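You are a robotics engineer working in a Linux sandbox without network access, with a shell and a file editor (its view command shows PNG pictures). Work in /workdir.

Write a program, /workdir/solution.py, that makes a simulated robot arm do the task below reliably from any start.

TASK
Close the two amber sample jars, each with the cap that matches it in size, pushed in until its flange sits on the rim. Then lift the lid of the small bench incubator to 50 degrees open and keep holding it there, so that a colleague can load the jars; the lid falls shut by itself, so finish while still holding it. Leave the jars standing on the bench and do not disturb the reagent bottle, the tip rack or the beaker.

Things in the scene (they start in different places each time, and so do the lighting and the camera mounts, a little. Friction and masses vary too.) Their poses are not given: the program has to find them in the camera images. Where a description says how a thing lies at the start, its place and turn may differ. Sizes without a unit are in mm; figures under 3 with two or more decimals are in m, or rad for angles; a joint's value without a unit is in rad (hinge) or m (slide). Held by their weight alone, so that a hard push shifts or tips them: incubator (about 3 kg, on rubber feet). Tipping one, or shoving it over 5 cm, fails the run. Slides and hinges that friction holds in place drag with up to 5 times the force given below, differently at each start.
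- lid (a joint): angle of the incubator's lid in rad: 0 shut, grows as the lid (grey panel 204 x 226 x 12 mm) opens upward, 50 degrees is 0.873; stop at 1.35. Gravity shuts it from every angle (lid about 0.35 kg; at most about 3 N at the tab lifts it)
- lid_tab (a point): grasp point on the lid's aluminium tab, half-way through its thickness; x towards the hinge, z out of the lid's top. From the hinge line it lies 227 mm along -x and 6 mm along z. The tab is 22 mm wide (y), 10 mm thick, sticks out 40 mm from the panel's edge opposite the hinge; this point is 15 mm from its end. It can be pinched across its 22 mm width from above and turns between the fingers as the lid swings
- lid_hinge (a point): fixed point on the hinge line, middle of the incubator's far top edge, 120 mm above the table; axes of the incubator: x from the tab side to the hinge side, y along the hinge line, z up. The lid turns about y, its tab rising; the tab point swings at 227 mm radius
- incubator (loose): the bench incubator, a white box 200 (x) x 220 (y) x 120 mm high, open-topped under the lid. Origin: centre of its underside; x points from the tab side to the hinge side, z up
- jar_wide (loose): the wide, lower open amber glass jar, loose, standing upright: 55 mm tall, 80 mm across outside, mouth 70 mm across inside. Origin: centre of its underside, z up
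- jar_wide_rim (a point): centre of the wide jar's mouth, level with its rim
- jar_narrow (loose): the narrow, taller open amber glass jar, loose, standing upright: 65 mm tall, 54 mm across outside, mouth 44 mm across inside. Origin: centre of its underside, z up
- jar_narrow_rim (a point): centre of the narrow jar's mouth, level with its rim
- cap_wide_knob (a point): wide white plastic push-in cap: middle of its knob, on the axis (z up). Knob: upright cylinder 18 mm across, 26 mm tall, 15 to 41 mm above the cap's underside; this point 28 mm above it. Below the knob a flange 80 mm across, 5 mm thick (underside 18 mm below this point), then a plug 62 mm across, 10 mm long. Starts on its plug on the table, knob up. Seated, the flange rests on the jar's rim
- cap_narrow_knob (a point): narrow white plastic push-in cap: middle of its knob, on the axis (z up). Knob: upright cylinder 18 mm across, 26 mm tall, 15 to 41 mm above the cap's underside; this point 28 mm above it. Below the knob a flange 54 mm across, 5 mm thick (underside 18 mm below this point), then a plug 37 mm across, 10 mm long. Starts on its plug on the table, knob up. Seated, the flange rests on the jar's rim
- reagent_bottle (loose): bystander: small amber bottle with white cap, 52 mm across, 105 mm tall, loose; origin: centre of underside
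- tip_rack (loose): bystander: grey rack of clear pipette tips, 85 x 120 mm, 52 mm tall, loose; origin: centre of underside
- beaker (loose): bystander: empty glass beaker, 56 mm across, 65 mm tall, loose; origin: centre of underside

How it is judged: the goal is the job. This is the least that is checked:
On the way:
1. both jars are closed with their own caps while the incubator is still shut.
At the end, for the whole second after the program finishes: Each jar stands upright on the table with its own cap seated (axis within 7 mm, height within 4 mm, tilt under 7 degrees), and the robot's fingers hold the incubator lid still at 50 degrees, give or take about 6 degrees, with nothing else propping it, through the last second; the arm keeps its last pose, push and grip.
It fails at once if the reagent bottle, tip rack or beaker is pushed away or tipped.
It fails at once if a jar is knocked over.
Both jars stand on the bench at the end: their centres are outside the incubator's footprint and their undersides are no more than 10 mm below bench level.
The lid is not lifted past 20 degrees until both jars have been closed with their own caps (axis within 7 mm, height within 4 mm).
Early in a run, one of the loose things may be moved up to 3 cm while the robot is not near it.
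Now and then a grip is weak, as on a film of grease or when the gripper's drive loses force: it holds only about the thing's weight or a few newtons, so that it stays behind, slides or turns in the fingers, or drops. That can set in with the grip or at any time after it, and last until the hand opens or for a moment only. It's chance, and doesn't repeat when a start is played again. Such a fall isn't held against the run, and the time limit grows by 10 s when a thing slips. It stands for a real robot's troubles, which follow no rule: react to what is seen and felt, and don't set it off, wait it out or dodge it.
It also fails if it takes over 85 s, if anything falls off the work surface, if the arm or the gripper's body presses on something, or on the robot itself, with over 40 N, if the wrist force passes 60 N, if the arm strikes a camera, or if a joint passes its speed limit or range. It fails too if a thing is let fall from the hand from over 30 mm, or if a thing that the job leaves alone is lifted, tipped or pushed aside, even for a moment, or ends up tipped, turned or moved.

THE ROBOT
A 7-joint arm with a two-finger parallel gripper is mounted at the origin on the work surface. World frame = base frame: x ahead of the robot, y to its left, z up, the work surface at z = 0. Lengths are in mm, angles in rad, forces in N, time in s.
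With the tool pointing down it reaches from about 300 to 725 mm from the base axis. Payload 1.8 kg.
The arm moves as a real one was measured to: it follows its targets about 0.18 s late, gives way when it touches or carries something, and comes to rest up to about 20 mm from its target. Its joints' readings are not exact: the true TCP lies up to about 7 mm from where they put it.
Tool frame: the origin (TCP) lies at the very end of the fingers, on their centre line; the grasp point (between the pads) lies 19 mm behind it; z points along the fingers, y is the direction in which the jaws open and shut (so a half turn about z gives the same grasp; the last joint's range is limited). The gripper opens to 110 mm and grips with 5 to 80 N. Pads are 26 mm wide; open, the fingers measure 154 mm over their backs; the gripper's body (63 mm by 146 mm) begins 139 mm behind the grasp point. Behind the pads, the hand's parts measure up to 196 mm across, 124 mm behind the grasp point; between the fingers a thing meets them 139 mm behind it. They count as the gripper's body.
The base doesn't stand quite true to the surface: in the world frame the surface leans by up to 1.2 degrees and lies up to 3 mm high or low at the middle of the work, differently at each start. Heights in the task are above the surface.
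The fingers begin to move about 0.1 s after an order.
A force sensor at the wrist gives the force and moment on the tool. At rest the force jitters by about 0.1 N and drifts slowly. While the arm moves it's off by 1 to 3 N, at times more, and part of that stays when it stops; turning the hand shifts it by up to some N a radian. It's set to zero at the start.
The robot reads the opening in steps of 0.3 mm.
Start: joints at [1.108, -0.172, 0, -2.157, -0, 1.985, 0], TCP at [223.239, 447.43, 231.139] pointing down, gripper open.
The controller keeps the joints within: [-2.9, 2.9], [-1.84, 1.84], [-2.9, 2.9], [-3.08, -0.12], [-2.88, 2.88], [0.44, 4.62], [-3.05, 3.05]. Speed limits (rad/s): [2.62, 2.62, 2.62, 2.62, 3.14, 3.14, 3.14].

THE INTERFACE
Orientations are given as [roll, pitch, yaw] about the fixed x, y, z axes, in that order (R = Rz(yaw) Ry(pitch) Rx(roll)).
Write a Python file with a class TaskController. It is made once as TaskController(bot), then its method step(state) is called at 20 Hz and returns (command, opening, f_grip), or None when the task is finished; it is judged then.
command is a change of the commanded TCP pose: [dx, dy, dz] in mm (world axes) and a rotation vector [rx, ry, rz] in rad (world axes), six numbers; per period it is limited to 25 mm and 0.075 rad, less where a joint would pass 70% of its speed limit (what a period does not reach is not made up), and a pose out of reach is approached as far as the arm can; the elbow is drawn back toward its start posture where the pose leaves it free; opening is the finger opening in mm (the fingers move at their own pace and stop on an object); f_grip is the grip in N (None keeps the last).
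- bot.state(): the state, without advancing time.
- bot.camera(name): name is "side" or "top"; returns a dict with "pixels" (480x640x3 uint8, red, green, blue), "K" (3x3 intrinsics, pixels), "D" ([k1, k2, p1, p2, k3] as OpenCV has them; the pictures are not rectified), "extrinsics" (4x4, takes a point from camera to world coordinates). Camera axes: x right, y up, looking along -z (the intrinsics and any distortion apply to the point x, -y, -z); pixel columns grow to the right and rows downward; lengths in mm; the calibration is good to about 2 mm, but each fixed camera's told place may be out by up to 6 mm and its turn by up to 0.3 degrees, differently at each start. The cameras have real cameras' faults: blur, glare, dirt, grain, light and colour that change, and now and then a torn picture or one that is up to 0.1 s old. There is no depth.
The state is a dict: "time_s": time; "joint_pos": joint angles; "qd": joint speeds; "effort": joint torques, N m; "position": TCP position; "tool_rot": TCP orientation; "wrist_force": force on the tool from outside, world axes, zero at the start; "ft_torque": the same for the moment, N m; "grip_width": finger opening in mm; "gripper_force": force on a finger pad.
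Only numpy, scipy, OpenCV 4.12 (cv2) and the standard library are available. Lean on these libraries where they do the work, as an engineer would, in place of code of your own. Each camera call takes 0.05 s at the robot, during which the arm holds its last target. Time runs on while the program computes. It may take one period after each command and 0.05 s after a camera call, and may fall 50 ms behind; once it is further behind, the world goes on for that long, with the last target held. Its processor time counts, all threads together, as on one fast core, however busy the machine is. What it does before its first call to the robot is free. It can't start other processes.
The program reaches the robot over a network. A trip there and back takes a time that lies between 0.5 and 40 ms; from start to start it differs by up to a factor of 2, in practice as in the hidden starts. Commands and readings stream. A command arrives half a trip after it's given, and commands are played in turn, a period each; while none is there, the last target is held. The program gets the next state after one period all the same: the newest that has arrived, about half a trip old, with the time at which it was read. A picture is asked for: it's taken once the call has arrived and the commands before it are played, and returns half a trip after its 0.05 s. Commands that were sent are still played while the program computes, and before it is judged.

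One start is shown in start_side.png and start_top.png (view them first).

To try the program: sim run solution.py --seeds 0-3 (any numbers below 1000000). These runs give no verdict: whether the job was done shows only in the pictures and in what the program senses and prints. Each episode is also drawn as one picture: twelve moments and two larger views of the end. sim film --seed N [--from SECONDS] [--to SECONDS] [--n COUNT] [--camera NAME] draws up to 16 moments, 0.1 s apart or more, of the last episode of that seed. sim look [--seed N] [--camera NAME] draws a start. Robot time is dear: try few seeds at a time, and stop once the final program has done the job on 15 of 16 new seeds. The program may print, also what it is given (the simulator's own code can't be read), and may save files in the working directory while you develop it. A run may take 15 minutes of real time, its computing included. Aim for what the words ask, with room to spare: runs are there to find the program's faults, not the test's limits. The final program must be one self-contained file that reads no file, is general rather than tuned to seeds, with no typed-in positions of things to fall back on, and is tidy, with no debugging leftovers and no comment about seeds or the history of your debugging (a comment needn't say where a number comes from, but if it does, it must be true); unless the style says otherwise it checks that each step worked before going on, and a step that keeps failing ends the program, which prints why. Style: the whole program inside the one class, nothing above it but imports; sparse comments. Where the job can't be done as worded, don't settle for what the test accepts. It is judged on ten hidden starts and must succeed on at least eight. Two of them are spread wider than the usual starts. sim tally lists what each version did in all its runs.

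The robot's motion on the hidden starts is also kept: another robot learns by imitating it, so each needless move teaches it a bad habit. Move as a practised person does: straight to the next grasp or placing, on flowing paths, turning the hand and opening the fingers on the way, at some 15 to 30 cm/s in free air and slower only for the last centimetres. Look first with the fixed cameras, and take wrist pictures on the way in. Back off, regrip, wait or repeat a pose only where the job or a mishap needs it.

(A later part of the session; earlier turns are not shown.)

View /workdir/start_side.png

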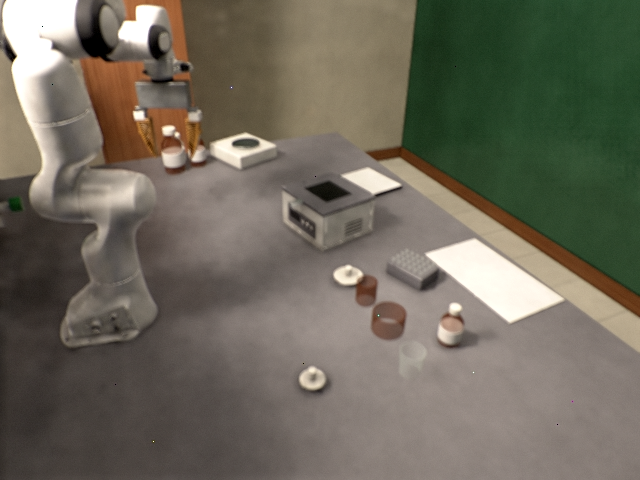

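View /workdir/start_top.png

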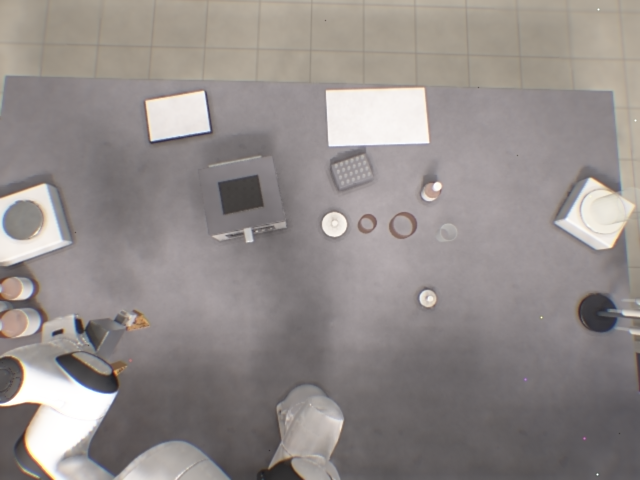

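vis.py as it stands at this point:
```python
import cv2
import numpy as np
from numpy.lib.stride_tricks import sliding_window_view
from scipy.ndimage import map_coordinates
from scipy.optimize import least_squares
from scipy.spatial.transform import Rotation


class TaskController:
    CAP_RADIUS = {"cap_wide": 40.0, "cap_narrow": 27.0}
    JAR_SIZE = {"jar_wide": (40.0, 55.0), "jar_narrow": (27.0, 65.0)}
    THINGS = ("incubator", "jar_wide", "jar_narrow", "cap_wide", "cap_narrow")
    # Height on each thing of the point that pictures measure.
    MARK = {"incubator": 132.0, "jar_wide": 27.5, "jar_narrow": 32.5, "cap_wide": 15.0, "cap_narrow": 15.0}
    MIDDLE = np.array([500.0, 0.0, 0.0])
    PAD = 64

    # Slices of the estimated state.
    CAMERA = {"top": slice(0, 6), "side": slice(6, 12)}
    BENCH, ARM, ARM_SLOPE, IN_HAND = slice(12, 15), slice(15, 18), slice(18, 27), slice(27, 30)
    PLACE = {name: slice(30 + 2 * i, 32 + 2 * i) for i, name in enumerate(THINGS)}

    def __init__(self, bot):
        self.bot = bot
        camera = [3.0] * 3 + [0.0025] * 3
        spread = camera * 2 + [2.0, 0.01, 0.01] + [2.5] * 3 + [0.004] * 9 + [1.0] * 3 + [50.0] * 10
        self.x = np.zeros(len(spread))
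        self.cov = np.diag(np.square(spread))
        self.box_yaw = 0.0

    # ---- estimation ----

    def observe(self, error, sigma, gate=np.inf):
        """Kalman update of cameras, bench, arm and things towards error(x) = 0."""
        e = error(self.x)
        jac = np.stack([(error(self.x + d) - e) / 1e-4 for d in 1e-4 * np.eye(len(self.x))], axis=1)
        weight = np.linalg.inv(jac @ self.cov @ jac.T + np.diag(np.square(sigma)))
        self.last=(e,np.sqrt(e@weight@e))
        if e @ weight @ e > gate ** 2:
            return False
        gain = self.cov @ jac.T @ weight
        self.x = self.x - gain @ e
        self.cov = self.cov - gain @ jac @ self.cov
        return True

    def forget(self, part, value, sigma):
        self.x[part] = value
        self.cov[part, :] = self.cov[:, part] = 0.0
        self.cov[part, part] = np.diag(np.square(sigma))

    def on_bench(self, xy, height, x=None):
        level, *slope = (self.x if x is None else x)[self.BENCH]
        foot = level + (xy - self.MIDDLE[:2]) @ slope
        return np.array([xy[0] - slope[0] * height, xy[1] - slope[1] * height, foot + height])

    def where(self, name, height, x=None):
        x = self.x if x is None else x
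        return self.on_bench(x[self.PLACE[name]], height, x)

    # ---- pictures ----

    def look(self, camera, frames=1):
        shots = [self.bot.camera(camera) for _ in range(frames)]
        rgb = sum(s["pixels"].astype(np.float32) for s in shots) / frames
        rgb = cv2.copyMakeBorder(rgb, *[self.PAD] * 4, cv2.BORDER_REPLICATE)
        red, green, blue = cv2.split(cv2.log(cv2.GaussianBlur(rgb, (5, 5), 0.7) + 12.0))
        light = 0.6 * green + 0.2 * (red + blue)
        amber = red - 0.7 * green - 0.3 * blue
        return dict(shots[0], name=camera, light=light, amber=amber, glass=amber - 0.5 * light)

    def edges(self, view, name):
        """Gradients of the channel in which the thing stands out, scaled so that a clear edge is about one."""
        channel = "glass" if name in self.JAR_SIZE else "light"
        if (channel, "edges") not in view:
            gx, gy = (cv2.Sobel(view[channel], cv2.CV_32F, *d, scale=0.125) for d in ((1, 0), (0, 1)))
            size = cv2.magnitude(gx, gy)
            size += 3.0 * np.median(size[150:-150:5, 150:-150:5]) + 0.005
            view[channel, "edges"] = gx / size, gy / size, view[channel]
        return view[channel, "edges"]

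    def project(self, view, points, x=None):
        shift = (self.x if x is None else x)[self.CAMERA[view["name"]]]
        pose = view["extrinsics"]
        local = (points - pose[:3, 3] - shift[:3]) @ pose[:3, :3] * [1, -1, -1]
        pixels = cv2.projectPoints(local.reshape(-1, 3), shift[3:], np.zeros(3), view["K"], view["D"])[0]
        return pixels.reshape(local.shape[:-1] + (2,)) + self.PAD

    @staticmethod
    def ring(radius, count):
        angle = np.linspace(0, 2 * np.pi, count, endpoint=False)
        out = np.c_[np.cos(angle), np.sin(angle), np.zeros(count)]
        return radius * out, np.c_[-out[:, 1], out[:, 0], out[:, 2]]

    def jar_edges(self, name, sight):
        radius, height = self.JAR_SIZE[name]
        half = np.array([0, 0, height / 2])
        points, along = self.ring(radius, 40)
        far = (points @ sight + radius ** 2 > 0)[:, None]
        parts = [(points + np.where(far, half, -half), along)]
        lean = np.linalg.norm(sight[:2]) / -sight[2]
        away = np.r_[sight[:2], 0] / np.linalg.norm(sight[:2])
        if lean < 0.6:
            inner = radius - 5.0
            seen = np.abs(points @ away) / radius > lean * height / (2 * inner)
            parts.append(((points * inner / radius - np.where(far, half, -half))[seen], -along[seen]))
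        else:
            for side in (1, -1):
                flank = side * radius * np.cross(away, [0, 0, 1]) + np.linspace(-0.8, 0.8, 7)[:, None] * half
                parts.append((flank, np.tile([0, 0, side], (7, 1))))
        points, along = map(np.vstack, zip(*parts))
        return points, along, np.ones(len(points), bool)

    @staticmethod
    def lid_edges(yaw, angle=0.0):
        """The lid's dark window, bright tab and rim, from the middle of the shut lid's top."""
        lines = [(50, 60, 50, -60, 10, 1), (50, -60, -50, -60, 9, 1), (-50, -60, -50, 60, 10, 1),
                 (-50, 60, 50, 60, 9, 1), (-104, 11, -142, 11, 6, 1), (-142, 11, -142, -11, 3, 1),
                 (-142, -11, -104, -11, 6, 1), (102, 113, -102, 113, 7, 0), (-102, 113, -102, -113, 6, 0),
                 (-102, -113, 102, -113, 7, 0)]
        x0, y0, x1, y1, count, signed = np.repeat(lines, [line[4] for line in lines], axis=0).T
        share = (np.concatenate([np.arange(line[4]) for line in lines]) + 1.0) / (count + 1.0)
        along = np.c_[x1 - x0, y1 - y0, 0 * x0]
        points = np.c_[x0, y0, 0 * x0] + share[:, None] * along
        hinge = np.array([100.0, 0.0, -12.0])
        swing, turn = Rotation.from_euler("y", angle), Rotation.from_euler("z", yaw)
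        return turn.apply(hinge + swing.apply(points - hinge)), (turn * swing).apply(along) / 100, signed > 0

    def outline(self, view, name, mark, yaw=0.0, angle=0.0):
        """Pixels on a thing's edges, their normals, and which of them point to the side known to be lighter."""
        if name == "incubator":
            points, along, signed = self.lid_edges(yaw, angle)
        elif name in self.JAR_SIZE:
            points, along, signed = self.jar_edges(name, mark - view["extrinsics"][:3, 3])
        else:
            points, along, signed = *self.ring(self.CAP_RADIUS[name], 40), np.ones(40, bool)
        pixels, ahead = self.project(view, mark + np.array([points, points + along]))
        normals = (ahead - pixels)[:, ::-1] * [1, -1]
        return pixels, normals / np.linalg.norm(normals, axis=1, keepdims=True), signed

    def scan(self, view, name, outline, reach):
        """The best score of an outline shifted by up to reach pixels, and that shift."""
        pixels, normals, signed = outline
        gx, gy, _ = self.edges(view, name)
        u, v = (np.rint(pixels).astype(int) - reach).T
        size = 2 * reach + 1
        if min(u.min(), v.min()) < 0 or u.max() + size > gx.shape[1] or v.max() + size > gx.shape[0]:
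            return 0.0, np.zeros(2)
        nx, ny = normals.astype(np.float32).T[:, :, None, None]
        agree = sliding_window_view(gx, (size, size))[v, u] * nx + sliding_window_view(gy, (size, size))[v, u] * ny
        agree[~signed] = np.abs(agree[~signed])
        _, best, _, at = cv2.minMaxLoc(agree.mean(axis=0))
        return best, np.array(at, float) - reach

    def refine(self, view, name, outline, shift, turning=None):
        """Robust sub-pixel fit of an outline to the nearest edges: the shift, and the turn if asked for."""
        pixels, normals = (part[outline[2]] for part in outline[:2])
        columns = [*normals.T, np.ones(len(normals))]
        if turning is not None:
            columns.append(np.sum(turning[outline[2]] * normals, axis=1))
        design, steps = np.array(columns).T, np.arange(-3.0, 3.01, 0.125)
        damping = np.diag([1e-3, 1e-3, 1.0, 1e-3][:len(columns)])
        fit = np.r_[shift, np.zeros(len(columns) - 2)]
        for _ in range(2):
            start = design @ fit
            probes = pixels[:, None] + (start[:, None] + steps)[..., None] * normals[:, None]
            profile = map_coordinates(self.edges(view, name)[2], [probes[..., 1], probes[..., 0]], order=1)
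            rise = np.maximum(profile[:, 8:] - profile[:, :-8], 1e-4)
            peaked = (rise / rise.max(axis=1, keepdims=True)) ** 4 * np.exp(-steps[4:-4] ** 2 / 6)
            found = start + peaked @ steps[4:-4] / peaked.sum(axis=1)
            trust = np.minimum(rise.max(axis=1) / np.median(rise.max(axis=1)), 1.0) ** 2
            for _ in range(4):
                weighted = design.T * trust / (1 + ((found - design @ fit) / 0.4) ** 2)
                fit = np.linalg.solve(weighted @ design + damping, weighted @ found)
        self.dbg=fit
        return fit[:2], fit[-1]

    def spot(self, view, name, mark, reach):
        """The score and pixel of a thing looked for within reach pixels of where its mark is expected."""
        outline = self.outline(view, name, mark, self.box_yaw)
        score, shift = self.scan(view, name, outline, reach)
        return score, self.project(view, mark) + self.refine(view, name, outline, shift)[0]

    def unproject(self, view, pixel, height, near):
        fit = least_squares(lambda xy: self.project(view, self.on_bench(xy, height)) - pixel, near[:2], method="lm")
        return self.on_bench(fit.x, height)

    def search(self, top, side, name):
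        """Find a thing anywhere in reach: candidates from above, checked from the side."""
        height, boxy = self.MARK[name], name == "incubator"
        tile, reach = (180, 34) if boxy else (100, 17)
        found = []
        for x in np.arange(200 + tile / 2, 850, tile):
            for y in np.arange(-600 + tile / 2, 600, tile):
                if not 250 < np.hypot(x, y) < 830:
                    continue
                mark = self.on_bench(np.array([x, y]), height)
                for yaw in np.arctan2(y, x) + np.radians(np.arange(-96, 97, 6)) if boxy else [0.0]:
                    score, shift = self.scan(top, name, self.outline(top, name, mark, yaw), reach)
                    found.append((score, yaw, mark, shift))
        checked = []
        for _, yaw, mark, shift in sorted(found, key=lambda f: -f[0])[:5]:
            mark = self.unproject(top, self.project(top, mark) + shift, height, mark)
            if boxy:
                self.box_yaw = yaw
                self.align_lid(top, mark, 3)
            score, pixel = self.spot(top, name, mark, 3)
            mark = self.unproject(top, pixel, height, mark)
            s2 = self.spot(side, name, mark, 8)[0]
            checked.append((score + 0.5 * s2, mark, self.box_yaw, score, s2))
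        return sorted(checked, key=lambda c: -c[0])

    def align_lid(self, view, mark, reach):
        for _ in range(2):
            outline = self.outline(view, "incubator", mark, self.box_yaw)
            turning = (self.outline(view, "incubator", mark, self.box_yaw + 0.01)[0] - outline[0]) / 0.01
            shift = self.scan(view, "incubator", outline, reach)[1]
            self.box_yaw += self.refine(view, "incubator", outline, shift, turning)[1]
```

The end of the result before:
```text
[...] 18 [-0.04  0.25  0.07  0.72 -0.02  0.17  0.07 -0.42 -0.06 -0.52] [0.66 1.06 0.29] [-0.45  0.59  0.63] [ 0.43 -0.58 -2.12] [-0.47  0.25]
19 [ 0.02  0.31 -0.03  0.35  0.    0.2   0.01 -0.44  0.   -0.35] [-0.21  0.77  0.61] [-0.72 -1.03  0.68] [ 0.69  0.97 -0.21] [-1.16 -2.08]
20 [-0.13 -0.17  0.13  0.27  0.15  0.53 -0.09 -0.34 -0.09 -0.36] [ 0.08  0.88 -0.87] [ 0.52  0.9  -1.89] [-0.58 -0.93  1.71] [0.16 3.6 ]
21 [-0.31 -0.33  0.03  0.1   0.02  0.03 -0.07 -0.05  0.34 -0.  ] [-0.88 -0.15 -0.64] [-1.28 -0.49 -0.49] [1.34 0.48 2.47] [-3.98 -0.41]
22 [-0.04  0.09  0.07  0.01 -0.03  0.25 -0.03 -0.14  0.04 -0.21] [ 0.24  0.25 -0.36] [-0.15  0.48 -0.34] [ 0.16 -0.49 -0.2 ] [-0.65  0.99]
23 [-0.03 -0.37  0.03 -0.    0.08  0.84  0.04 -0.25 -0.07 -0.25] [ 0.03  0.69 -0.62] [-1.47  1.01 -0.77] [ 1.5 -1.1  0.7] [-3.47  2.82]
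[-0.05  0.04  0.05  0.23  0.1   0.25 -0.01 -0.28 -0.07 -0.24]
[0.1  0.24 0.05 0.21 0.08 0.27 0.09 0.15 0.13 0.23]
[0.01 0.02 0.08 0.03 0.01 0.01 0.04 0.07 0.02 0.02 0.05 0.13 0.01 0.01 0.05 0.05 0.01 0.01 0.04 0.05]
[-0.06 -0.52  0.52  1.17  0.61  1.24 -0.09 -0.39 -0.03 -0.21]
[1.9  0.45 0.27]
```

```bash
cd /workdir; cat > solution.py <<'E'
import cv2
import numpy as np
from numpy.lib.stride_tricks import sliding_window_view
from scipy.ndimage import map_coordinates
from scipy.optimize import least_squares
from scipy.spatial.transform import Rotation


class TaskController:
    """Caps both jars, then lifts the incubator's lid and holds it.

    Outlines are fitted to the two fixed cameras' pictures. One Kalman filter holds the things' places together
    with the errors of the cameras, the bench and the arm. Motion is a sum of overlapping smooth strokes.
    """

    CAP_RADIUS = {"cap_wide": 40.0, "cap_narrow": 27.0}
    JAR_SIZE = {"jar_wide": (40.0, 55.0), "jar_narrow": (27.0, 65.0)}
    JAR_OF = {"cap_wide": "jar_wide", "cap_narrow": "jar_narrow"}
    # Height on each thing of its mark, the point that pictures measure.
    MARK = {"incubator": 132.0, "jar_wide": 27.5, "jar_narrow": 32.5, "cap_wide": 15.0, "cap_narrow": 15.0}
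    PLUG, KNOB_GRASP, KNOB_OPENING = 10.0, 22.0, 42.0
    TAB_DEPTH, TAB_OPENING, LID_ANGLE = 12.0, 48.0, np.radians(50.5)

    PERIOD, SPEED, TRIES = 0.05, 230.0, 4
    UP, MIDDLE = np.array([0.0, 0.0, 1.0]), np.array([500.0, 0.0, 0.0])
    STICTION = np.array([0.0, 0.010, 0.0, 0.009, 0.0, 0.007, 0.0])
    PAD = 64
    PIXEL_NOISE = {"top": [0.2, 0.2], "side": [0.2, 0.45]}

    # Parts of the filter's state.
    CAMERA = {"top": slice(0, 6), "side": slice(6, 12)}
    BENCH, ARM, ARM_SLOPE, IN_HAND = slice(12, 15), slice(15, 18), slice(18, 27), slice(27, 30)
    PLACE = {name: slice(30 + 3 * i, 33 + 3 * i) for i, name in enumerate(MARK)}

    class Stop(Exception):
        """The job can't go on."""

    class Mishap(Exception):
        """A step went wrong and can be tried again."""

    def __init__(self, bot):
        self.bot = bot
        camera = [3.0] * 3 + [0.0025] * 3
        spread = camera * 2 + [2.0, 0.01, 0.01] + [2.5] * 3 + [0.004] * 9 + [1.0] * 18
        self.x, self.cov = np.zeros(len(spread)), np.diag(np.square(spread))
        self.box_yaw = 0.0
        self.sightings = {}
        self.program = self.job()

    def step(self, state):
        self.state = state
        try:
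            return next(self.program, None)
        except self.Stop as reason:
            print("Stopped:", reason)
            return None

    # ---- the job ----

    def job(self):
        self.start_servo()
        self.survey()
        for cap in min((list(self.JAR_OF), list(self.JAR_OF)[::-1]), key=self.route_length):
            yield from self.persist(self.close_jar, self.recover_cap, cap)
        yield from self.persist(self.open_lid, self.recover_lid)
        print("Both jars are closed and the lid is held open.")

    def persist(self, action, recover, *args):
        for attempt in range(1, self.TRIES + 1):
            try:
                return (yield from action(*args))
            except self.Mishap as mishap:
                if attempt == self.TRIES:
                    raise self.Stop(f"after {attempt} tries, {mishap}")
                print(f"Trying again: {mishap}.")
            yield from recover(*args)

    def route_length(self, caps):
        stops = [self.where(name) for cap in caps for name in (cap, self.JAR_OF[cap])]
        stops = np.array([self.tcp, *stops, self.on_box(-127, 0)])
        return np.linalg.norm(np.diff(stops[:, :2], axis=0), axis=1).sum()

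    def close_jar(self, cap):
        jar = self.JAR_OF[cap]
        yaw = self.knob_yaw(cap, jar)
        yield from self.pick(cap, yaw)
        yield from self.travel(self.seat_position(cap), yaw)
        self.stroke(self.seat_position(cap) + (self.PLUG + 14) * self.UP)
        yield from self.settle(3.0)
        side = self.look("side")
        self.measure_held(side, cap)
        self.recheck(side, jar)
        yield from self.seat(cap)
        yield from self.release(self.KNOB_OPENING)
        self.stroke(np.r_[self.goal[:2], self.on_bench(self.goal, 150)[2]])
        yield from self.play(0.2)
        if not self.is_seated(cap):
            raise self.Mishap(f"{cap} is not seated")

    def pick(self, cap, yaw):
        self.opening = self.KNOB_OPENING
        yield from self.travel(self.to_arm(self.where(cap, self.KNOB_GRASP)), yaw)
        self.recheck(self.look("side"), cap)
        yield from self.descend(self.to_arm(self.where(cap, self.KNOB_GRASP)), cap)
        yield from self.grip(18.0, 25.0, cap)
        # The jaws centre the knob; along the pads and in height it stays where it stood.
        self.forget(self.IN_HAND, 0.0, [20.0, 0.3, 20.0])
        across = self.tool[:, [0, 2]]
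        self.observe(lambda x: (self.held(x) - self.where(cap, x=x)) @ across, [0.4, 0.4])
        side = self.look("side")
        self.measure_held(side, cap)
        self.recheck(side, self.JAR_OF[cap])

    def seat_position(self, cap):
        jar = self.JAR_OF[cap]
        mark = self.where(jar, self.JAR_SIZE[jar][1] + self.MARK[cap] - self.PLUG)
        return self.tcp + mark - self.held(self.x)

    def seat(self, cap):
        """Lower the plug into the mouth; if it lands on the rim, step away from where it touches."""
        nudge = np.zeros(3)
        for _ in range(6):
            seat = self.seat_position(cap) + nudge
            self.stroke(seat + (self.PLUG + 4) * self.UP, duration=0.45)
            yield from self.play(0.1)
            yield from self.settle(1.2, axes=[1, 1, 0], speed=40.0)
            force, torque = yield from self.press(seat)
            if self.tcp[2] - seat[2] < 0.55 * self.PLUG:
                return
            lever = np.cross(self.UP, torque) / force[2] * 1000
            self.note("rim", force, torque, lever)
            nudge -= 3.5 * lever / np.linalg.norm(lever)
            self.stroke(self.tcp + 4 * self.UP, duration=0.25)
            yield from self.play(0.1)
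        raise self.Stop(f"{cap} keeps landing on the rim")

    def press(self, seat):
        """Go down until something pushes back; gives that force and its moment."""
        rest = self.wrench
        self.feedback = np.diag([1.0, 1.0, 0.0])
        self.stroke(seat - 2 * self.UP, duration=0.65)
        while (self.wrench - rest)[2] < 4.0:
            if self.goal[2] < seat[2] - 25:
                raise self.Mishap("the cap met no jar")
            if self.remaining < 0.15:
                self.stroke(self.goal[:3] - 2 * self.UP, duration=0.25)
            yield from self.tick()
        self.halt()
        self.feedback = np.zeros((3, 3))
        yield from self.pause(0.15)
        self.feedback = np.eye(3)
        return np.split(self.wrench - rest, 2)

    def recover_cap(self, cap):
        """Draw the hand out of the top camera's way and find the cap and its jar again."""
        self.halt()
        self.holding, self.opening = None, self.KNOB_OPENING
        yield from self.pause(0.3)
        here = self.tcp
        for swing in (0.5, -0.5, 0.9):
            bearing = np.arctan2(here[1], here[0]) + swing
            yield from self.travel(np.array([340 * np.cos(bearing), 340 * np.sin(bearing), 0.0]), self.goal[3])
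            yield from self.play()
            top, side = self.look("top"), self.look("side")
            rests = [0.0] + [height - 0.5 * self.PLUG for _, height in self.JAR_SIZE.values()]
            if self.find(top, side, self.JAR_OF[cap]) and self.find(top, side, cap, rests):
                return
        raise self.Stop(f"{cap} can't be found standing knob up")

    def open_lid(self):
        self.opening = self.TAB_OPENING
        self.recheck(self.look("top"), "incubator")
        tab = self.to_arm(self.on_box(-128, 126))
        yield from self.travel(tab + 15 * self.UP, self.box_yaw)
        self.recheck(self.look("side"), "incubator")
        tab = self.to_arm(self.on_box(-128, 126))
        yield from self.descend(tab - self.TAB_DEPTH * self.UP, "the tab", self.box_yaw)
        yield from self.grip(22.0, 20.0, "the tab")
        yield from self.swing_lid(tab[2] - self.tcp[2])

    def swing_lid(self, depth):
        """Carry the tab round the hinge, giving way to any pull across the arc."""
        axis = np.array([-np.sin(self.box_yaw), np.cos(self.box_yaw), 0.0])
        centre = self.to_arm(self.on_box(100, 120)) - depth * self.UP
        centre += axis * ((self.tcp - centre) @ axis)
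        spoke, rest = self.tcp - centre, self.wrench[:3]
        count = int(1.5 / self.PERIOD)
        last = self.goal[:3]
        for i in range(1, count + int(0.8 / self.PERIOD)):
            turned = Rotation.from_rotvec(axis * self.LID_ANGLE * self.ease(i / count)).apply(spoke)
            tangent = np.cross(axis, turned) / np.linalg.norm(turned)
            self.feedback = np.outer(tangent, tangent)
            pull = (np.eye(3) - self.feedback) @ (self.wrench[:3] - rest)
            self.trim += 0.12 * pull * max(0.0, 1 - 2.0 / (np.linalg.norm(pull) + 1e-6))
            self.base[:3] += centre + turned - last
            last = centre + turned
            yield from self.tick()
        self.note("angle", np.degrees(self.lid_angle()))

    def recover_lid(self):
        self.halt()
        self.holding, self.opening = None, self.TAB_OPENING
        yield from self.pause(0.3)

    def knob_yaw(self, cap, jar):
        """Jaws across the side camera's line of sight, turned as little as keeps them off the incubator."""
        sight = self.where(cap) - self.side_camera
        yaws = np.arctan2(sight[1], sight[0]) + np.radians(np.arange(-90, 41, 5))
        corners = np.array([[x, y, 0] for x in (-20, 20) for y in (-65, 65)], float)

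        def cost(yaw):
            turned = Rotation.from_euler("z", yaw).apply(corners)
            gap = min(self.box_distance(self.where(cap) + turned), self.box_distance(self.where(jar) + 0.8 * turned))
            return abs(yaw - np.arctan2(sight[1], sight[0])) + 0.2 * max(0.0, 15.0 - gap)

        return min(yaws, key=cost)

    def box_distance(self, points):
        local = Rotation.from_euler("z", -self.box_yaw).apply(points - self.where("incubator"))[:, :2]
        outside = np.abs(local + [10, 0]) - [115, 113]
        return np.min(np.linalg.norm(np.maximum(outside, 0), axis=1) + np.minimum(outside.max(axis=1), 0))

    # ---- moves ----

    def travel(self, target, yaw):
        """Rise and cross to above the target, clear of the bottle and, near it, of the incubator."""
        start = self.goal[:3]
        near_box = self.box_distance(np.linspace(start, target, 30)) < 60
        clear = (160.0 if near_box else 130.0) + (self.KNOB_GRASP if self.holding else 0.0)
        lowest = self.on_bench(start, clear)[2]
        if start[2] < lowest - 5:
            self.stroke(np.r_[start[:2], lowest])
            yield from self.play(0.45 * self.remaining)
        self.stroke(np.r_[target[:2], max(self.on_bench(target, clear)[2], target[2] + 30)], yaw)
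        yield from self.play(0.25)

    def descend(self, target, what, yaw=None):
        """Come down around a knob or tab, slowly at the end, and stop on a touch."""
        if np.linalg.norm((target - self.goal[:3])[:2]) > 6:
            self.stroke(np.r_[target[:2], self.goal[2]], yaw, 0.45)
            yield from self.play(0.3)
        self.stroke(target + 18 * self.UP, yaw)
        yield from self.play(0.35)
        self.stroke(target, duration=0.65)
        rest = self.wrench[2]
        for _ in range(int(1.5 / self.PERIOD)):
            yield from self.tick()
            if self.wrench[2] - rest > 6.0:
                self.halt()
                if self.tcp[2] - target[2] > 10:
                    raise self.Mishap(f"the fingers landed on {what}")
                self.stroke(self.tcp + 3 * self.UP, duration=0.2)
                yield from self.play()
                return
            if not self.strokes and np.linalg.norm(self.tcp - target) < 3.0:
                return

    def grip(self, width, force, what):
        self.opening, self.force = 0.0, force
        self.feedback = np.zeros((3, 3))
        widths = []
        while len(widths) < 30 and not (len(widths) > 4 and widths[-1] < width + 5 and np.ptp(widths[-3:]) < 0.4):
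            yield from self.tick()
            widths.append(self.state["grip_width"])
        self.feedback = np.eye(3)
        if abs(widths[-1] - width) > 5:
            raise self.Mishap(f"the fingers missed {what}")
        self.holding = what, widths[-1]

    def release(self, opening):
        width, self.holding, self.opening = self.holding[1], None, opening
        self.feedback = np.zeros((3, 3))
        for _ in range(20):
            yield from self.tick()
            if self.state["grip_width"] > width + 4:
                break
        self.feedback = np.eye(3)

    # ---- servo ----

    def start_servo(self):
        self.base = np.r_[self.tcp, self.state["tool_rot"][2]]
        self.sent, self.expected = self.base.copy(), self.tcp
        self.history = [np.r_[self.state["time_s"], self.tcp]]
        self.strokes, self.holding = [], None
        self.trim, self.slack, self.last_aim = np.zeros(3), np.zeros(7), self.tcp
        self.feedback = np.eye(3)
        self.opening, self.force = self.state["grip_width"], 20.0

    @property
    def tcp(self):
        return np.array(self.state["position"], float)

    @property
    def tool(self):
        return Rotation.from_euler("xyz", self.state["tool_rot"]).as_matrix()

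    @property
    def wrench(self):
        return np.r_[self.state["wrist_force"], self.state["ft_torque"]]

    @property
    def goal(self):
        return self.base + sum(move for move, _, _ in self.strokes)

    @property
    def reference(self):
        return self.base + sum(move * self.ease(done / count) for move, done, count in self.strokes)

    @property
    def remaining(self):
        return max((count - done for _, done, count in self.strokes), default=0) * self.PERIOD

    @staticmethod
    def ease(share):
        return 0.5 - 0.5 * np.cos(np.pi * min(share, 1.0))

    def stroke(self, position, yaw=None, duration=None):
        move = np.r_[position, self.goal[3] if yaw is None else yaw] - self.goal
        needed = max(0.3 + np.linalg.norm(move[:3]) / self.SPEED, abs(move[3]) / 0.8)
        self.strokes.append((move, 0, int(np.ceil((duration or needed) / self.PERIOD))))

    def halt(self):
        self.base, self.strokes = self.reference, []

    def play(self, overlap=0.0):
        while self.remaining > overlap + 1e-6:
            yield from self.tick()

    def pause(self, seconds):
        for _ in range(round(seconds / self.PERIOD)):
            yield from self.tick()

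    def settle(self, within, axes=1.0, speed=20.0):
        yield from self.play()
        for _ in range(int(1.2 / self.PERIOD)):
            velocity = self.jacobian()[:3] @ self.state["qd"]
            if np.linalg.norm((self.tcp - self.goal[:3]) * axes) < within and np.linalg.norm(velocity) < speed:
                return
            yield from self.tick()

    def jacobian(self):
        links = zip(self.state["joint_pos"], (0, 0, 0, 82.5, -82.5, 0, 88), (333, 0, 316, 0, 384, 0, 0),
                    (0, -1, 1, 1, -1, 1, 1))
        turn, origin, columns = Rotation.identity(), np.zeros(3), []
        for angle, a, d, twist in links:
            origin = origin + turn.apply([a, 0, 0])
            turn = turn * Rotation.from_euler("XZ", [twist * np.pi / 2, angle])
            axis = turn.apply(self.UP)
            origin = origin + d * axis
            columns.append(np.r_[np.cross(axis, self.tcp - origin), axis])
        return np.array(columns).T

    def tick(self):
        """One period: advance the strokes, trim out the tracking error and lead the joints through their stiction."""
        if self.holding and self.state["grip_width"] < self.holding[1] - 6:
            raise self.Mishap(f"{self.holding[0]} slipped from the fingers")
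        self.base = self.base + sum(move for move, done, count in self.strokes if done + 1 >= count)
        self.strokes = [(move, done + 1, count) for move, done, count in self.strokes if done + 1 < count]
        reference, now = self.reference, self.state["time_s"]

        past = np.array(self.history[-12:])
        delayed = np.array([np.interp(now - 0.14, past[:, 0], column) for column in past[:, 1:].T])
        advance = (delayed - self.expected) * (1 - np.exp(-(now - past[-1, 0]) / 0.1))
        self.expected = self.expected + advance
        self.history.append(np.r_[now, reference[:3]])
        error = self.expected - self.tcp
        error -= advance * (advance @ error) / (advance @ advance + 2.0)
        self.trim = np.clip(self.trim + 0.11 * self.feedback @ error, -25, 25)

        jacobian, aim = self.jacobian(), reference[:3] + self.trim
        moving = [0, 1, 3, 4, 5, 6]
        wanted = np.linalg.lstsq(jacobian[:, moving], np.r_[aim - self.last_aim, 0, 0, 0], rcond=None)[0]
        self.slack[moving] = np.clip(self.slack[moving] + wanted / 0.004, -1, 1)
        self.last_aim = aim
        pose = np.r_[aim + jacobian[:3] @ (self.STICTION * self.slack), reference[3]]
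        change = np.clip(pose - self.sent, [-24, -24, -24, -0.07], [24, 24, 24, 0.07])
        self.sent += change
        yield np.r_[change[:3], 0.0, 0.0, change[3]], self.opening, self.force

    # ---- estimation ----

    def observe(self, error, sigma, gate=np.inf):
        """Kalman update towards error(x) = 0, unless that is more than gate deviations away."""
        miss = error(self.x)
        slope = np.stack([(error(self.x + d) - miss) / 1e-4 for d in 1e-4 * np.eye(len(self.x))], axis=1)
        weight = np.linalg.inv(slope @ self.cov @ slope.T + np.diag(np.square(sigma)))
        self.note("obs", miss, np.sqrt(miss @ weight @ miss))
        if miss @ weight @ miss > gate ** 2:
            return False
        gain = self.cov @ slope.T @ weight
        self.x = self.x - gain @ miss
        self.cov = self.cov - gain @ slope @ self.cov
        return True

    def note(self, *a):
        pass

    def forget(self, part, value, sigma):
        self.x[part] = value
        self.cov[part, :] = self.cov[:, part] = 0.0
        self.cov[part, part] = np.diag(np.square(sigma))

    def on_bench(self, place, height, x=None):
        level, lean_x, lean_y = (self.x if x is None else x)[self.BENCH]
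        foot = level + lean_x * (place[0] - self.MIDDLE[0]) + lean_y * (place[1] - self.MIDDLE[1])
        return np.array([place[0] - lean_x * height, place[1] - lean_y * height, foot + height])

    def where(self, name, height=None, x=None):
        place = (self.x if x is None else x)[self.PLACE[name]]
        return self.on_bench(place, place[2] + (self.MARK[name] if height is None else height), x)

    def on_box(self, along, height):
        place = self.x[self.PLACE["incubator"]][:2] + along * np.array([np.cos(self.box_yaw), np.sin(self.box_yaw)])
        return self.on_bench(place, height)

    def arm_error(self, point, x):
        return x[self.ARM] + x[self.ARM_SLOPE].reshape(3, 3) @ (point - self.MIDDLE)

    def to_arm(self, point):
        return point - self.arm_error(point, self.x)

    def held(self, x):
        return self.tcp + self.arm_error(self.tcp, x) + self.tool @ x[self.IN_HAND]

    def survey(self):
        missing = list(self.MARK)
        for _ in range(self.TRIES):
            top, side = self.look("top", 2), self.look("side", 2)
            self.side_camera = side["extrinsics"][:3, 3]
            missing = [name for name in missing if not self.find(top, side, name)]
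            if not missing:
                return
        raise self.Stop("can't see " + ", ".join(missing))

    def find(self, top, side, name, rests=(0.0,)):
        """Search the whole bench for a thing resting at one of the given heights, and enter it in the filter."""
        found = [c for rest in rests for c in self.candidates(top, side, name, rest)]
        score, place, yaw = max(found, key=lambda c: c[0], default=(0.0, None, None))
        self.note("find", name, score, place)
        if score < 0.55:
            return False
        if name == "incubator":
            self.box_yaw = yaw
        self.forget(self.PLACE[name], place, [30.0, 30.0, 6.0 if place[2] else 0.01])
        for view in (top, side):
            score, pixel = self.spot(view, name, self.where(name), 8)
            if view is top or score > 0.45:
                self.enter(view, name, pixel)
            self.sightings[name, view["name"]] = score, pixel
        return True

    def enter(self, view, name, pixel):
        return self.observe(lambda x: self.project(view, self.where(name, x=x), x) - pixel,
                            self.PIXEL_NOISE[view["name"]], 4.5)

    def recheck(self, view, name):
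        """Follow a thing that has been moved since it was last seen."""
        before, was = self.sightings[name, view["name"]]
        score, pixel = self.spot(view, name, self.where(name), 17)
        self.note("recheck", name, view["name"], before, score, pixel - was)
        if score < max(0.5, 0.75 * before) or np.linalg.norm(pixel - was) < 1.0:
            return
        self.forget(self.PLACE[name], self.x[self.PLACE[name]], [30.0, 30.0, 0.01])
        self.enter(view, name, pixel)
        other = self.look("top" if view["name"] == "side" else "side")
        for each in (view, other):
            if name == "incubator" and each["name"] == "top":
                self.box_yaw = self.lid_yaw(each, self.where(name), self.box_yaw)
            score, pixel = self.spot(each, name, self.where(name), 3)
            if each is view or (score > 0.65 and self.enter(each, name, pixel)):
                self.sightings[name, each["name"]] = score, pixel
            else:
                self.sightings[name, each["name"]] = score, self.project(each, self.where(name))

    def measure_held(self, view, cap):
        score, pixel = self.spot(view, cap, self.held(self.x), 7)
        self.note("held", score)
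        if score > 0.4:
            self.observe(lambda x: self.project(view, self.held(x), x) - pixel, [0.3, 0.7], 4.0)

    def is_seated(self, cap):
        jar = self.JAR_OF[cap]
        mark = self.where(jar, self.JAR_SIZE[jar][1] + self.MARK[cap] - self.PLUG)
        side = self.look("side")
        score, pixel = self.spot(side, cap, mark, 6)
        self.note("seated", score, pixel - self.project(side, mark))
        return True

    # ---- pictures ----

    def look(self, camera, frames=1):
        shots = [self.bot.camera(camera) for _ in range(frames)]
        self.state = self.bot.state()
        rgb = sum(shot["pixels"].astype(np.float32) for shot in shots) / frames
        rgb = cv2.copyMakeBorder(rgb, *[self.PAD] * 4, cv2.BORDER_REPLICATE)
        return dict(shots[0], name=camera, log=cv2.log(cv2.GaussianBlur(rgb, (5, 5), 0.7) + 12.0))

    def channel(self, view, name):
        """The picture as the thing stands out light in it, and its gradients, with any clear edge near one."""
        mix = (0.9, -1.0, -0.4) if name in self.JAR_SIZE else (0.2, 0.6, 0.2)
        if mix not in view:
            image = cv2.transform(view["log"], np.array([mix]))
            gx, gy = (cv2.Sobel(image, cv2.CV_32F, *d, scale=0.125) for d in ((1, 0), (0, 1)))
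            size = cv2.magnitude(gx, gy)
            size += 3.0 * np.median(size[150:-150:5, 150:-150:5]) + 0.005
            view[mix] = image, gx / size, gy / size
        return view[mix]

    def project(self, view, points, x=None):
        shift = (self.x if x is None else x)[self.CAMERA[view["name"]]]
        pose = view["extrinsics"]
        local = (points - pose[:3, 3] - shift[:3]) @ pose[:3, :3] * [1, -1, -1]
        pixels = cv2.projectPoints(local.reshape(-1, 3), shift[3:], np.zeros(3), view["K"], view["D"])[0]
        return pixels.reshape(local.shape[:-1] + (2,)) + self.PAD

    def unproject(self, view, pixel, height, near):
        fit = least_squares(lambda xy: self.project(view, self.on_bench(xy, height)) - pixel, near[:2], method="lm")
        return fit.x

    @staticmethod
    def ring(radius):
        angle = np.linspace(0, 2 * np.pi, 40, endpoint=False)
        out = np.stack([np.cos(angle), np.sin(angle), 0 * angle], axis=1)
        return radius * out, out[:, [1, 0, 2]] * [-1, 1, 0]

    def cap_edges(self, name, sight):
        points, along = self.ring(self.CAP_RADIUS[name])
        points[points @ sight < 0, 2] = -3.5
        return points, along, np.ones(len(points), bool)

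    def jar_edges(self, name, sight):
        radius, height = self.JAR_SIZE[name]
        points, along = self.ring(radius)
        level = np.where(points @ sight + radius ** 2 > 0, height / 2, -height / 2)[:, None] * self.UP
        parts = [(points + level, along)]
        lean = np.linalg.norm(sight[:2]) / -sight[2]
        away = sight * [1, 1, 0] / np.linalg.norm(sight[:2])
        if lean < 0.6:
            inner = radius - 5.0
            seen = np.abs(points @ away) / radius > lean * height / (2 * inner)
            parts.append(((points * inner / radius - level)[seen], -along[seen]))
        else:
            for side in (1, -1):
                flank = side * radius * np.cross(away, self.UP) + np.linspace(-0.4, 0.4, 7)[:, None] * height * self.UP
                parts.append((flank, np.tile(side * self.UP, (7, 1))))
        points, along = map(np.vstack, zip(*parts))
        return points, along, np.ones(len(points), bool)

    @staticmethod
    def lid_edges(yaw, angle):
        """The lid's dark window, light tab and rim, from the middle of the shut lid's top."""
        lines = np.array([(50, 60, 50, -60, 10, 1), (50, -60, -50, -60, 9, 1), (-50, -60, -50, 60, 10, 1),
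                          (-50, 60, 50, 60, 9, 1), (-104, 11, -142, 11, 6, 1), (-142, 11, -142, -11, 3, 1),
                          (-142, -11, -104, -11, 6, 1), (102, 113, -102, 113, 7, 0), (-102, 113, -102, -113, 6, 0),
                          (-102, -113, 102, -113, 7, 0)])
        x0, y0, x1, y1, count, signed = np.repeat(lines, lines[:, 4], axis=0).T
        share = np.concatenate([np.arange(1, n + 1) for n in lines[:, 4]]) / (count + 1)
        along = np.stack([x1 - x0, y1 - y0, 0 * x0], axis=1)
        points = np.stack([x0, y0, 0 * x0], axis=1) + share[:, None] * along
        hinge = np.array([100.0, 0.0, -12.0])
        turn, swing = Rotation.from_rotvec([[0, 0, yaw], [0, angle, 0]]).as_matrix()
        return (hinge + (points - hinge) @ swing.T) @ turn.T, along @ (turn @ swing).T / 100, signed > 0

    def outline(self, view, name, mark, yaw=None, angle=0.0):
        """Pixels on a thing's edges, their normals, and which of those are known to point to the lighter side."""
        if name == "incubator":
            points, along, signed = self.lid_edges(self.box_yaw if yaw is None else yaw, angle)
        else:
            edges = self.jar_edges if name in self.JAR_SIZE else self.cap_edges
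            points, along, signed = edges(name, mark - view["extrinsics"][:3, 3])
        pixels, ahead = self.project(view, mark + np.array([points, points + along]))
        normals = (ahead - pixels)[:, ::-1] * [1, -1]
        return pixels, normals / np.linalg.norm(normals, axis=1, keepdims=True), signed

    def scan(self, view, name, outline, reach):
        """The best score of an outline shifted by up to reach pixels, and that shift."""
        pixels, normals, signed = outline
        _, gx, gy = self.channel(view, name)
        u, v = (np.rint(pixels).astype(int) - reach).T
        size = 2 * reach + 1
        if min(u.min(), v.min()) < 0 or u.max() + size > gx.shape[1] or v.max() + size > gx.shape[0]:
            return 0.0, np.zeros(2)
        nx, ny = normals.astype(np.float32).T[:, :, None, None]
        agree = sliding_window_view(gx, (size, size))[v, u] * nx + sliding_window_view(gy, (size, size))[v, u] * ny
        agree[~signed] = np.abs(agree[~signed])
        _, best, _, at = cv2.minMaxLoc(agree.mean(axis=0))
        return best, np.array(at, float) - reach

    def refine(self, view, name, outline, shift, turning=None):
        """Robust sub-pixel fit of an outline to the nearest edges: its shift, swelling and, if asked for, turn."""
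        pixels, normals = (part[outline[2]] for part in outline[:2])
        columns = [*normals.T, np.ones(len(normals))]
        if turning is not None:
            columns.append(np.sum(turning[outline[2]] * normals, axis=1))
        design, steps = np.array(columns).T, np.arange(-3.0, 3.01, 0.125)
        damping = np.diag([1e-3, 1e-3, 1.0, 1e-3][:len(columns)])
        fit = np.r_[shift, np.zeros(len(columns) - 2)]
        for _ in range(2):
            start = design @ fit
            probes = pixels[:, None] + (start[:, None] + steps)[..., None] * normals[:, None]
            profile = map_coordinates(self.channel(view, name)[0], [probes[..., 1], probes[..., 0]], order=1)
            rise = np.maximum(profile[:, 8:] - profile[:, :-8], 1e-4)
            peaked = (rise / rise.max(axis=1, keepdims=True)) ** 4 * np.exp(-steps[4:-4] ** 2 / 6)
            found = start + peaked @ steps[4:-4] / peaked.sum(axis=1)
            trust = np.minimum(rise.max(axis=1) / np.median(rise.max(axis=1)), 1.0) ** 2
            for _ in range(4):
                weighted = design.T * trust / (1 + ((found - design @ fit) / 0.4) ** 2)
                fit = np.linalg.solve(weighted @ design + damping, weighted @ found)
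        return fit

    def spot(self, view, name, mark, reach, yaw=None):
        """The score and pixel of a thing's mark, looked for within reach pixels of where it is expected."""
        outline = self.outline(view, name, mark, yaw)
        score, shift = self.scan(view, name, outline, reach)
        return score, self.project(view, mark) + self.refine(view, name, outline, shift)[:2]

    def candidates(self, top, side, name, rest):
        """Score, place and yaw of the best matches from above, each checked from the side."""
        height, boxy = rest + self.MARK[name], name == "incubator"
        tile, reach = (220, 41) if boxy else (130, 23)
        matches = []
        for x in np.arange(190 + tile / 2, 850, tile):
            for y in np.arange(-650 + tile / 2, 650, tile):
                if 250 < np.hypot(x, y) < 830:
                    mark = self.on_bench([x, y], height)
                    for yaw in np.arctan2(y, x) + np.radians(np.arange(-88, 89, 8)) if boxy else [0.0]:
                        matches.append((*self.scan(top, name, self.outline(top, name, mark, yaw), reach), mark, yaw))
        jars = [self.where(jar) for jar in self.JAR_SIZE if jar != name and not rest]
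        for _, shift, mark, yaw in sorted(matches, key=lambda m: -m[0])[:4]:
            place = self.unproject(top, self.project(top, mark) + shift, height, mark)
            mark = self.on_bench(place, height)
            if any(np.linalg.norm((mark - jar)[:2]) < 30 for jar in jars):
                continue
            if boxy:
                yaw = self.lid_yaw(top, mark, yaw)
            above, beside = self.spot(top, name, mark, 3, yaw)[0], self.spot(side, name, mark, 8, yaw)[0]
            yield (2 * above + beside) / 3, np.r_[place, rest], yaw

    def lid_yaw(self, view, mark, yaw):
        yaw = max(yaw + np.radians(np.arange(-12, 13, 3)),
                  key=lambda y: self.scan(view, "incubator", self.outline(view, "incubator", mark, y), 4)[0])
        outline = self.outline(view, "incubator", mark, yaw)
        turning = (self.outline(view, "incubator", mark, yaw + 0.01)[0] - outline[0]) / 0.01
        return yaw + self.refine(view, "incubator", outline, self.scan(view, "incubator", outline, 4)[1], turning)[3]

    def lid_angle(self):
        views, mark = [self.look("top"), self.look("side")], self.where("incubator")
        angles = np.radians(np.arange(0, 72, 2))
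        scores = np.array([[self.scan(v, "incubator", self.outline(v, "incubator", mark, angle=a), 1)[0] for v in views]
                  for a in angles])
        self.note("lid", scores.max(0), 2 * scores.argmax(0), scores[0])
        return angles[np.argmax(scores.sum(1))]
E
cat > dbg_tail.py <<'E'

import pickle, time, os, sys
np.set_printoptions(precision=2, suppress=True, linewidth=200)
Base = TaskController
class TaskController(Base):
    def __init__(s, bot):
        Base.__init__(s, bot); s.log=[]; s.pics=[]; s.id='%d'%(time.time()*1000%1e8); print('id', s.id)
    def note(s,*a):
        print('%.2f'%s.state['time_s'], *[round(float(x),2) if isinstance(x,(float,np.floating)) else x for x in a])
    def look(s,c,frames=1):
        v=Base.look(s,c,frames); s.pics.append((s.state,{k:v[k] for k in ('pixels','K','D','extrinsics','name')},s.x.copy(),s.box_yaw)); return v
    def step(s,st):
        r=Base.step(s,st)
        g=s.program;names=[]
        while g is not None and hasattr(g,'gi_code'): names.append(g.gi_code.co_name); g=g.gi_yieldfrom
        s.log.append((s.state,s.reference,s.expected.copy(),s.trim.copy(),s.sent.copy(),'.'.join(names[2:-1])))
        if r is None: pickle.dump((s.log,s.pics),open('/workdir/logs/%s.pkl'%s.id,'wb'))
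        return r
E
mkdir -p logs; cat solution.py dbg_tail.py > dbg.py; sim run dbg.py --seeds 0
```

```text
seed 0: ran (32.6 s, 0.72 s of it while the program computed)
  peaks (forces smoothed over 0.04 s; joint_speed as a share of its limit): {'wrist_N': 9.96, 'joint_speed': 0.36}
  printed:
    id 19827552
    0.21 find incubator 0.8 [566.08 298.41   0.  ]
    0.21 obs [ 0.74 -0.03] 0.07
    0.21 obs [1.33 0.47] 0.71
    0.21 find jar_wide 0.87 [ 587.02 -240.64    0.  ]
    0.21 obs [-1.01  1.06] 0.15
    0.21 obs [ 0.58 -1.49] 1.24
    0.21 find jar_narrow 0.88 [612.71 -98.9    0.  ]
    0.21 obs [0.49 0.12] 0.05
    0.21 obs [ 0.23 -0.36] 0.86
    0.21 find cap_wide 0.86 [427.89  40.32   0.  ]
    0.21 obs [ 0.03 -0.36] 0.04
    0.21 obs [ 0.14 -0.09] 0.35
    0.21 find cap_narrow 0.84 [ 446.46 -162.07    0.  ]
    0.21 obs [-0.52 -0.41] 0.07
    0.21 obs [-0.39 -0.19] 0.98
    3.02 recheck cap_wide side 0.81 0.82 [0.05 0.03]
    4.58 obs [ 2.34 -9.09] 0.46
    4.62 held 0.68
    4.62 obs [1.62 0.29] 1.24
    4.62 recheck jar_wide side 0.84 0.84 [ 0.59 -3.99]
    4.62 obs [-0.55  4.04] 0.53
    4.68 obs [0.   0.22] 0.65
    8.48 held 0.6
    8.48 obs [-0.7   0.65] 1.13
    8.48 recheck jar_wide side 0.85 0.55 [ 0.01 -0.18]
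    11.18 seated 0.82 [ 0.1  -0.26]
    12.03 recheck cap_narrow side 0.7 0.68 [-0.06  0.  ]
    13.38 obs [-1.13 -6.86] 0.34
    13.44 held 0.42
    13.44 obs [-0.35 -0.06] 0.74
    13.44 recheck jar_narrow side 0.86 0.85 [-0.05 -0.07]
    16.54 held 0.58
    16.54 obs [ 0.28 -2.2 ] 2.75
    16.54 recheck jar_narrow side 0.86 0.74 [-0.39  1.47]
    16.54 obs [ 0.43 -1.64] 0.26
    18.79 rim [-0.77  1.3   7.9 ] [ 0.1   0.54 -0.01] [-68.01  12.92   0.  ]
    20.79 rim [-0.38  0.19  8.32] [-0.04  0.38  0.  ] [-45.41  -5.02   0.  ]
    22.54 rim [-0.83 -0.03  7.02] [-0.01  0.23 -0.  ] [-33.14  -1.45   0.  ]
    24.79 seated 0.82 [ 1.82 -0.79]
    24.85 recheck incubator top 0.8 0.78 [-0.02  0.  ]
    26.90 recheck incubator side 0.8 0.67 [0.12 0.04]
    31.25 lid [0.38 0.31] [48 20] [0.08 0.29]
    31.25 angle 48.0
    Both jars are closed and the lid is held open.
seed 0 drawn, picture: /workdir/pics/film_26_0.png
1 run
```

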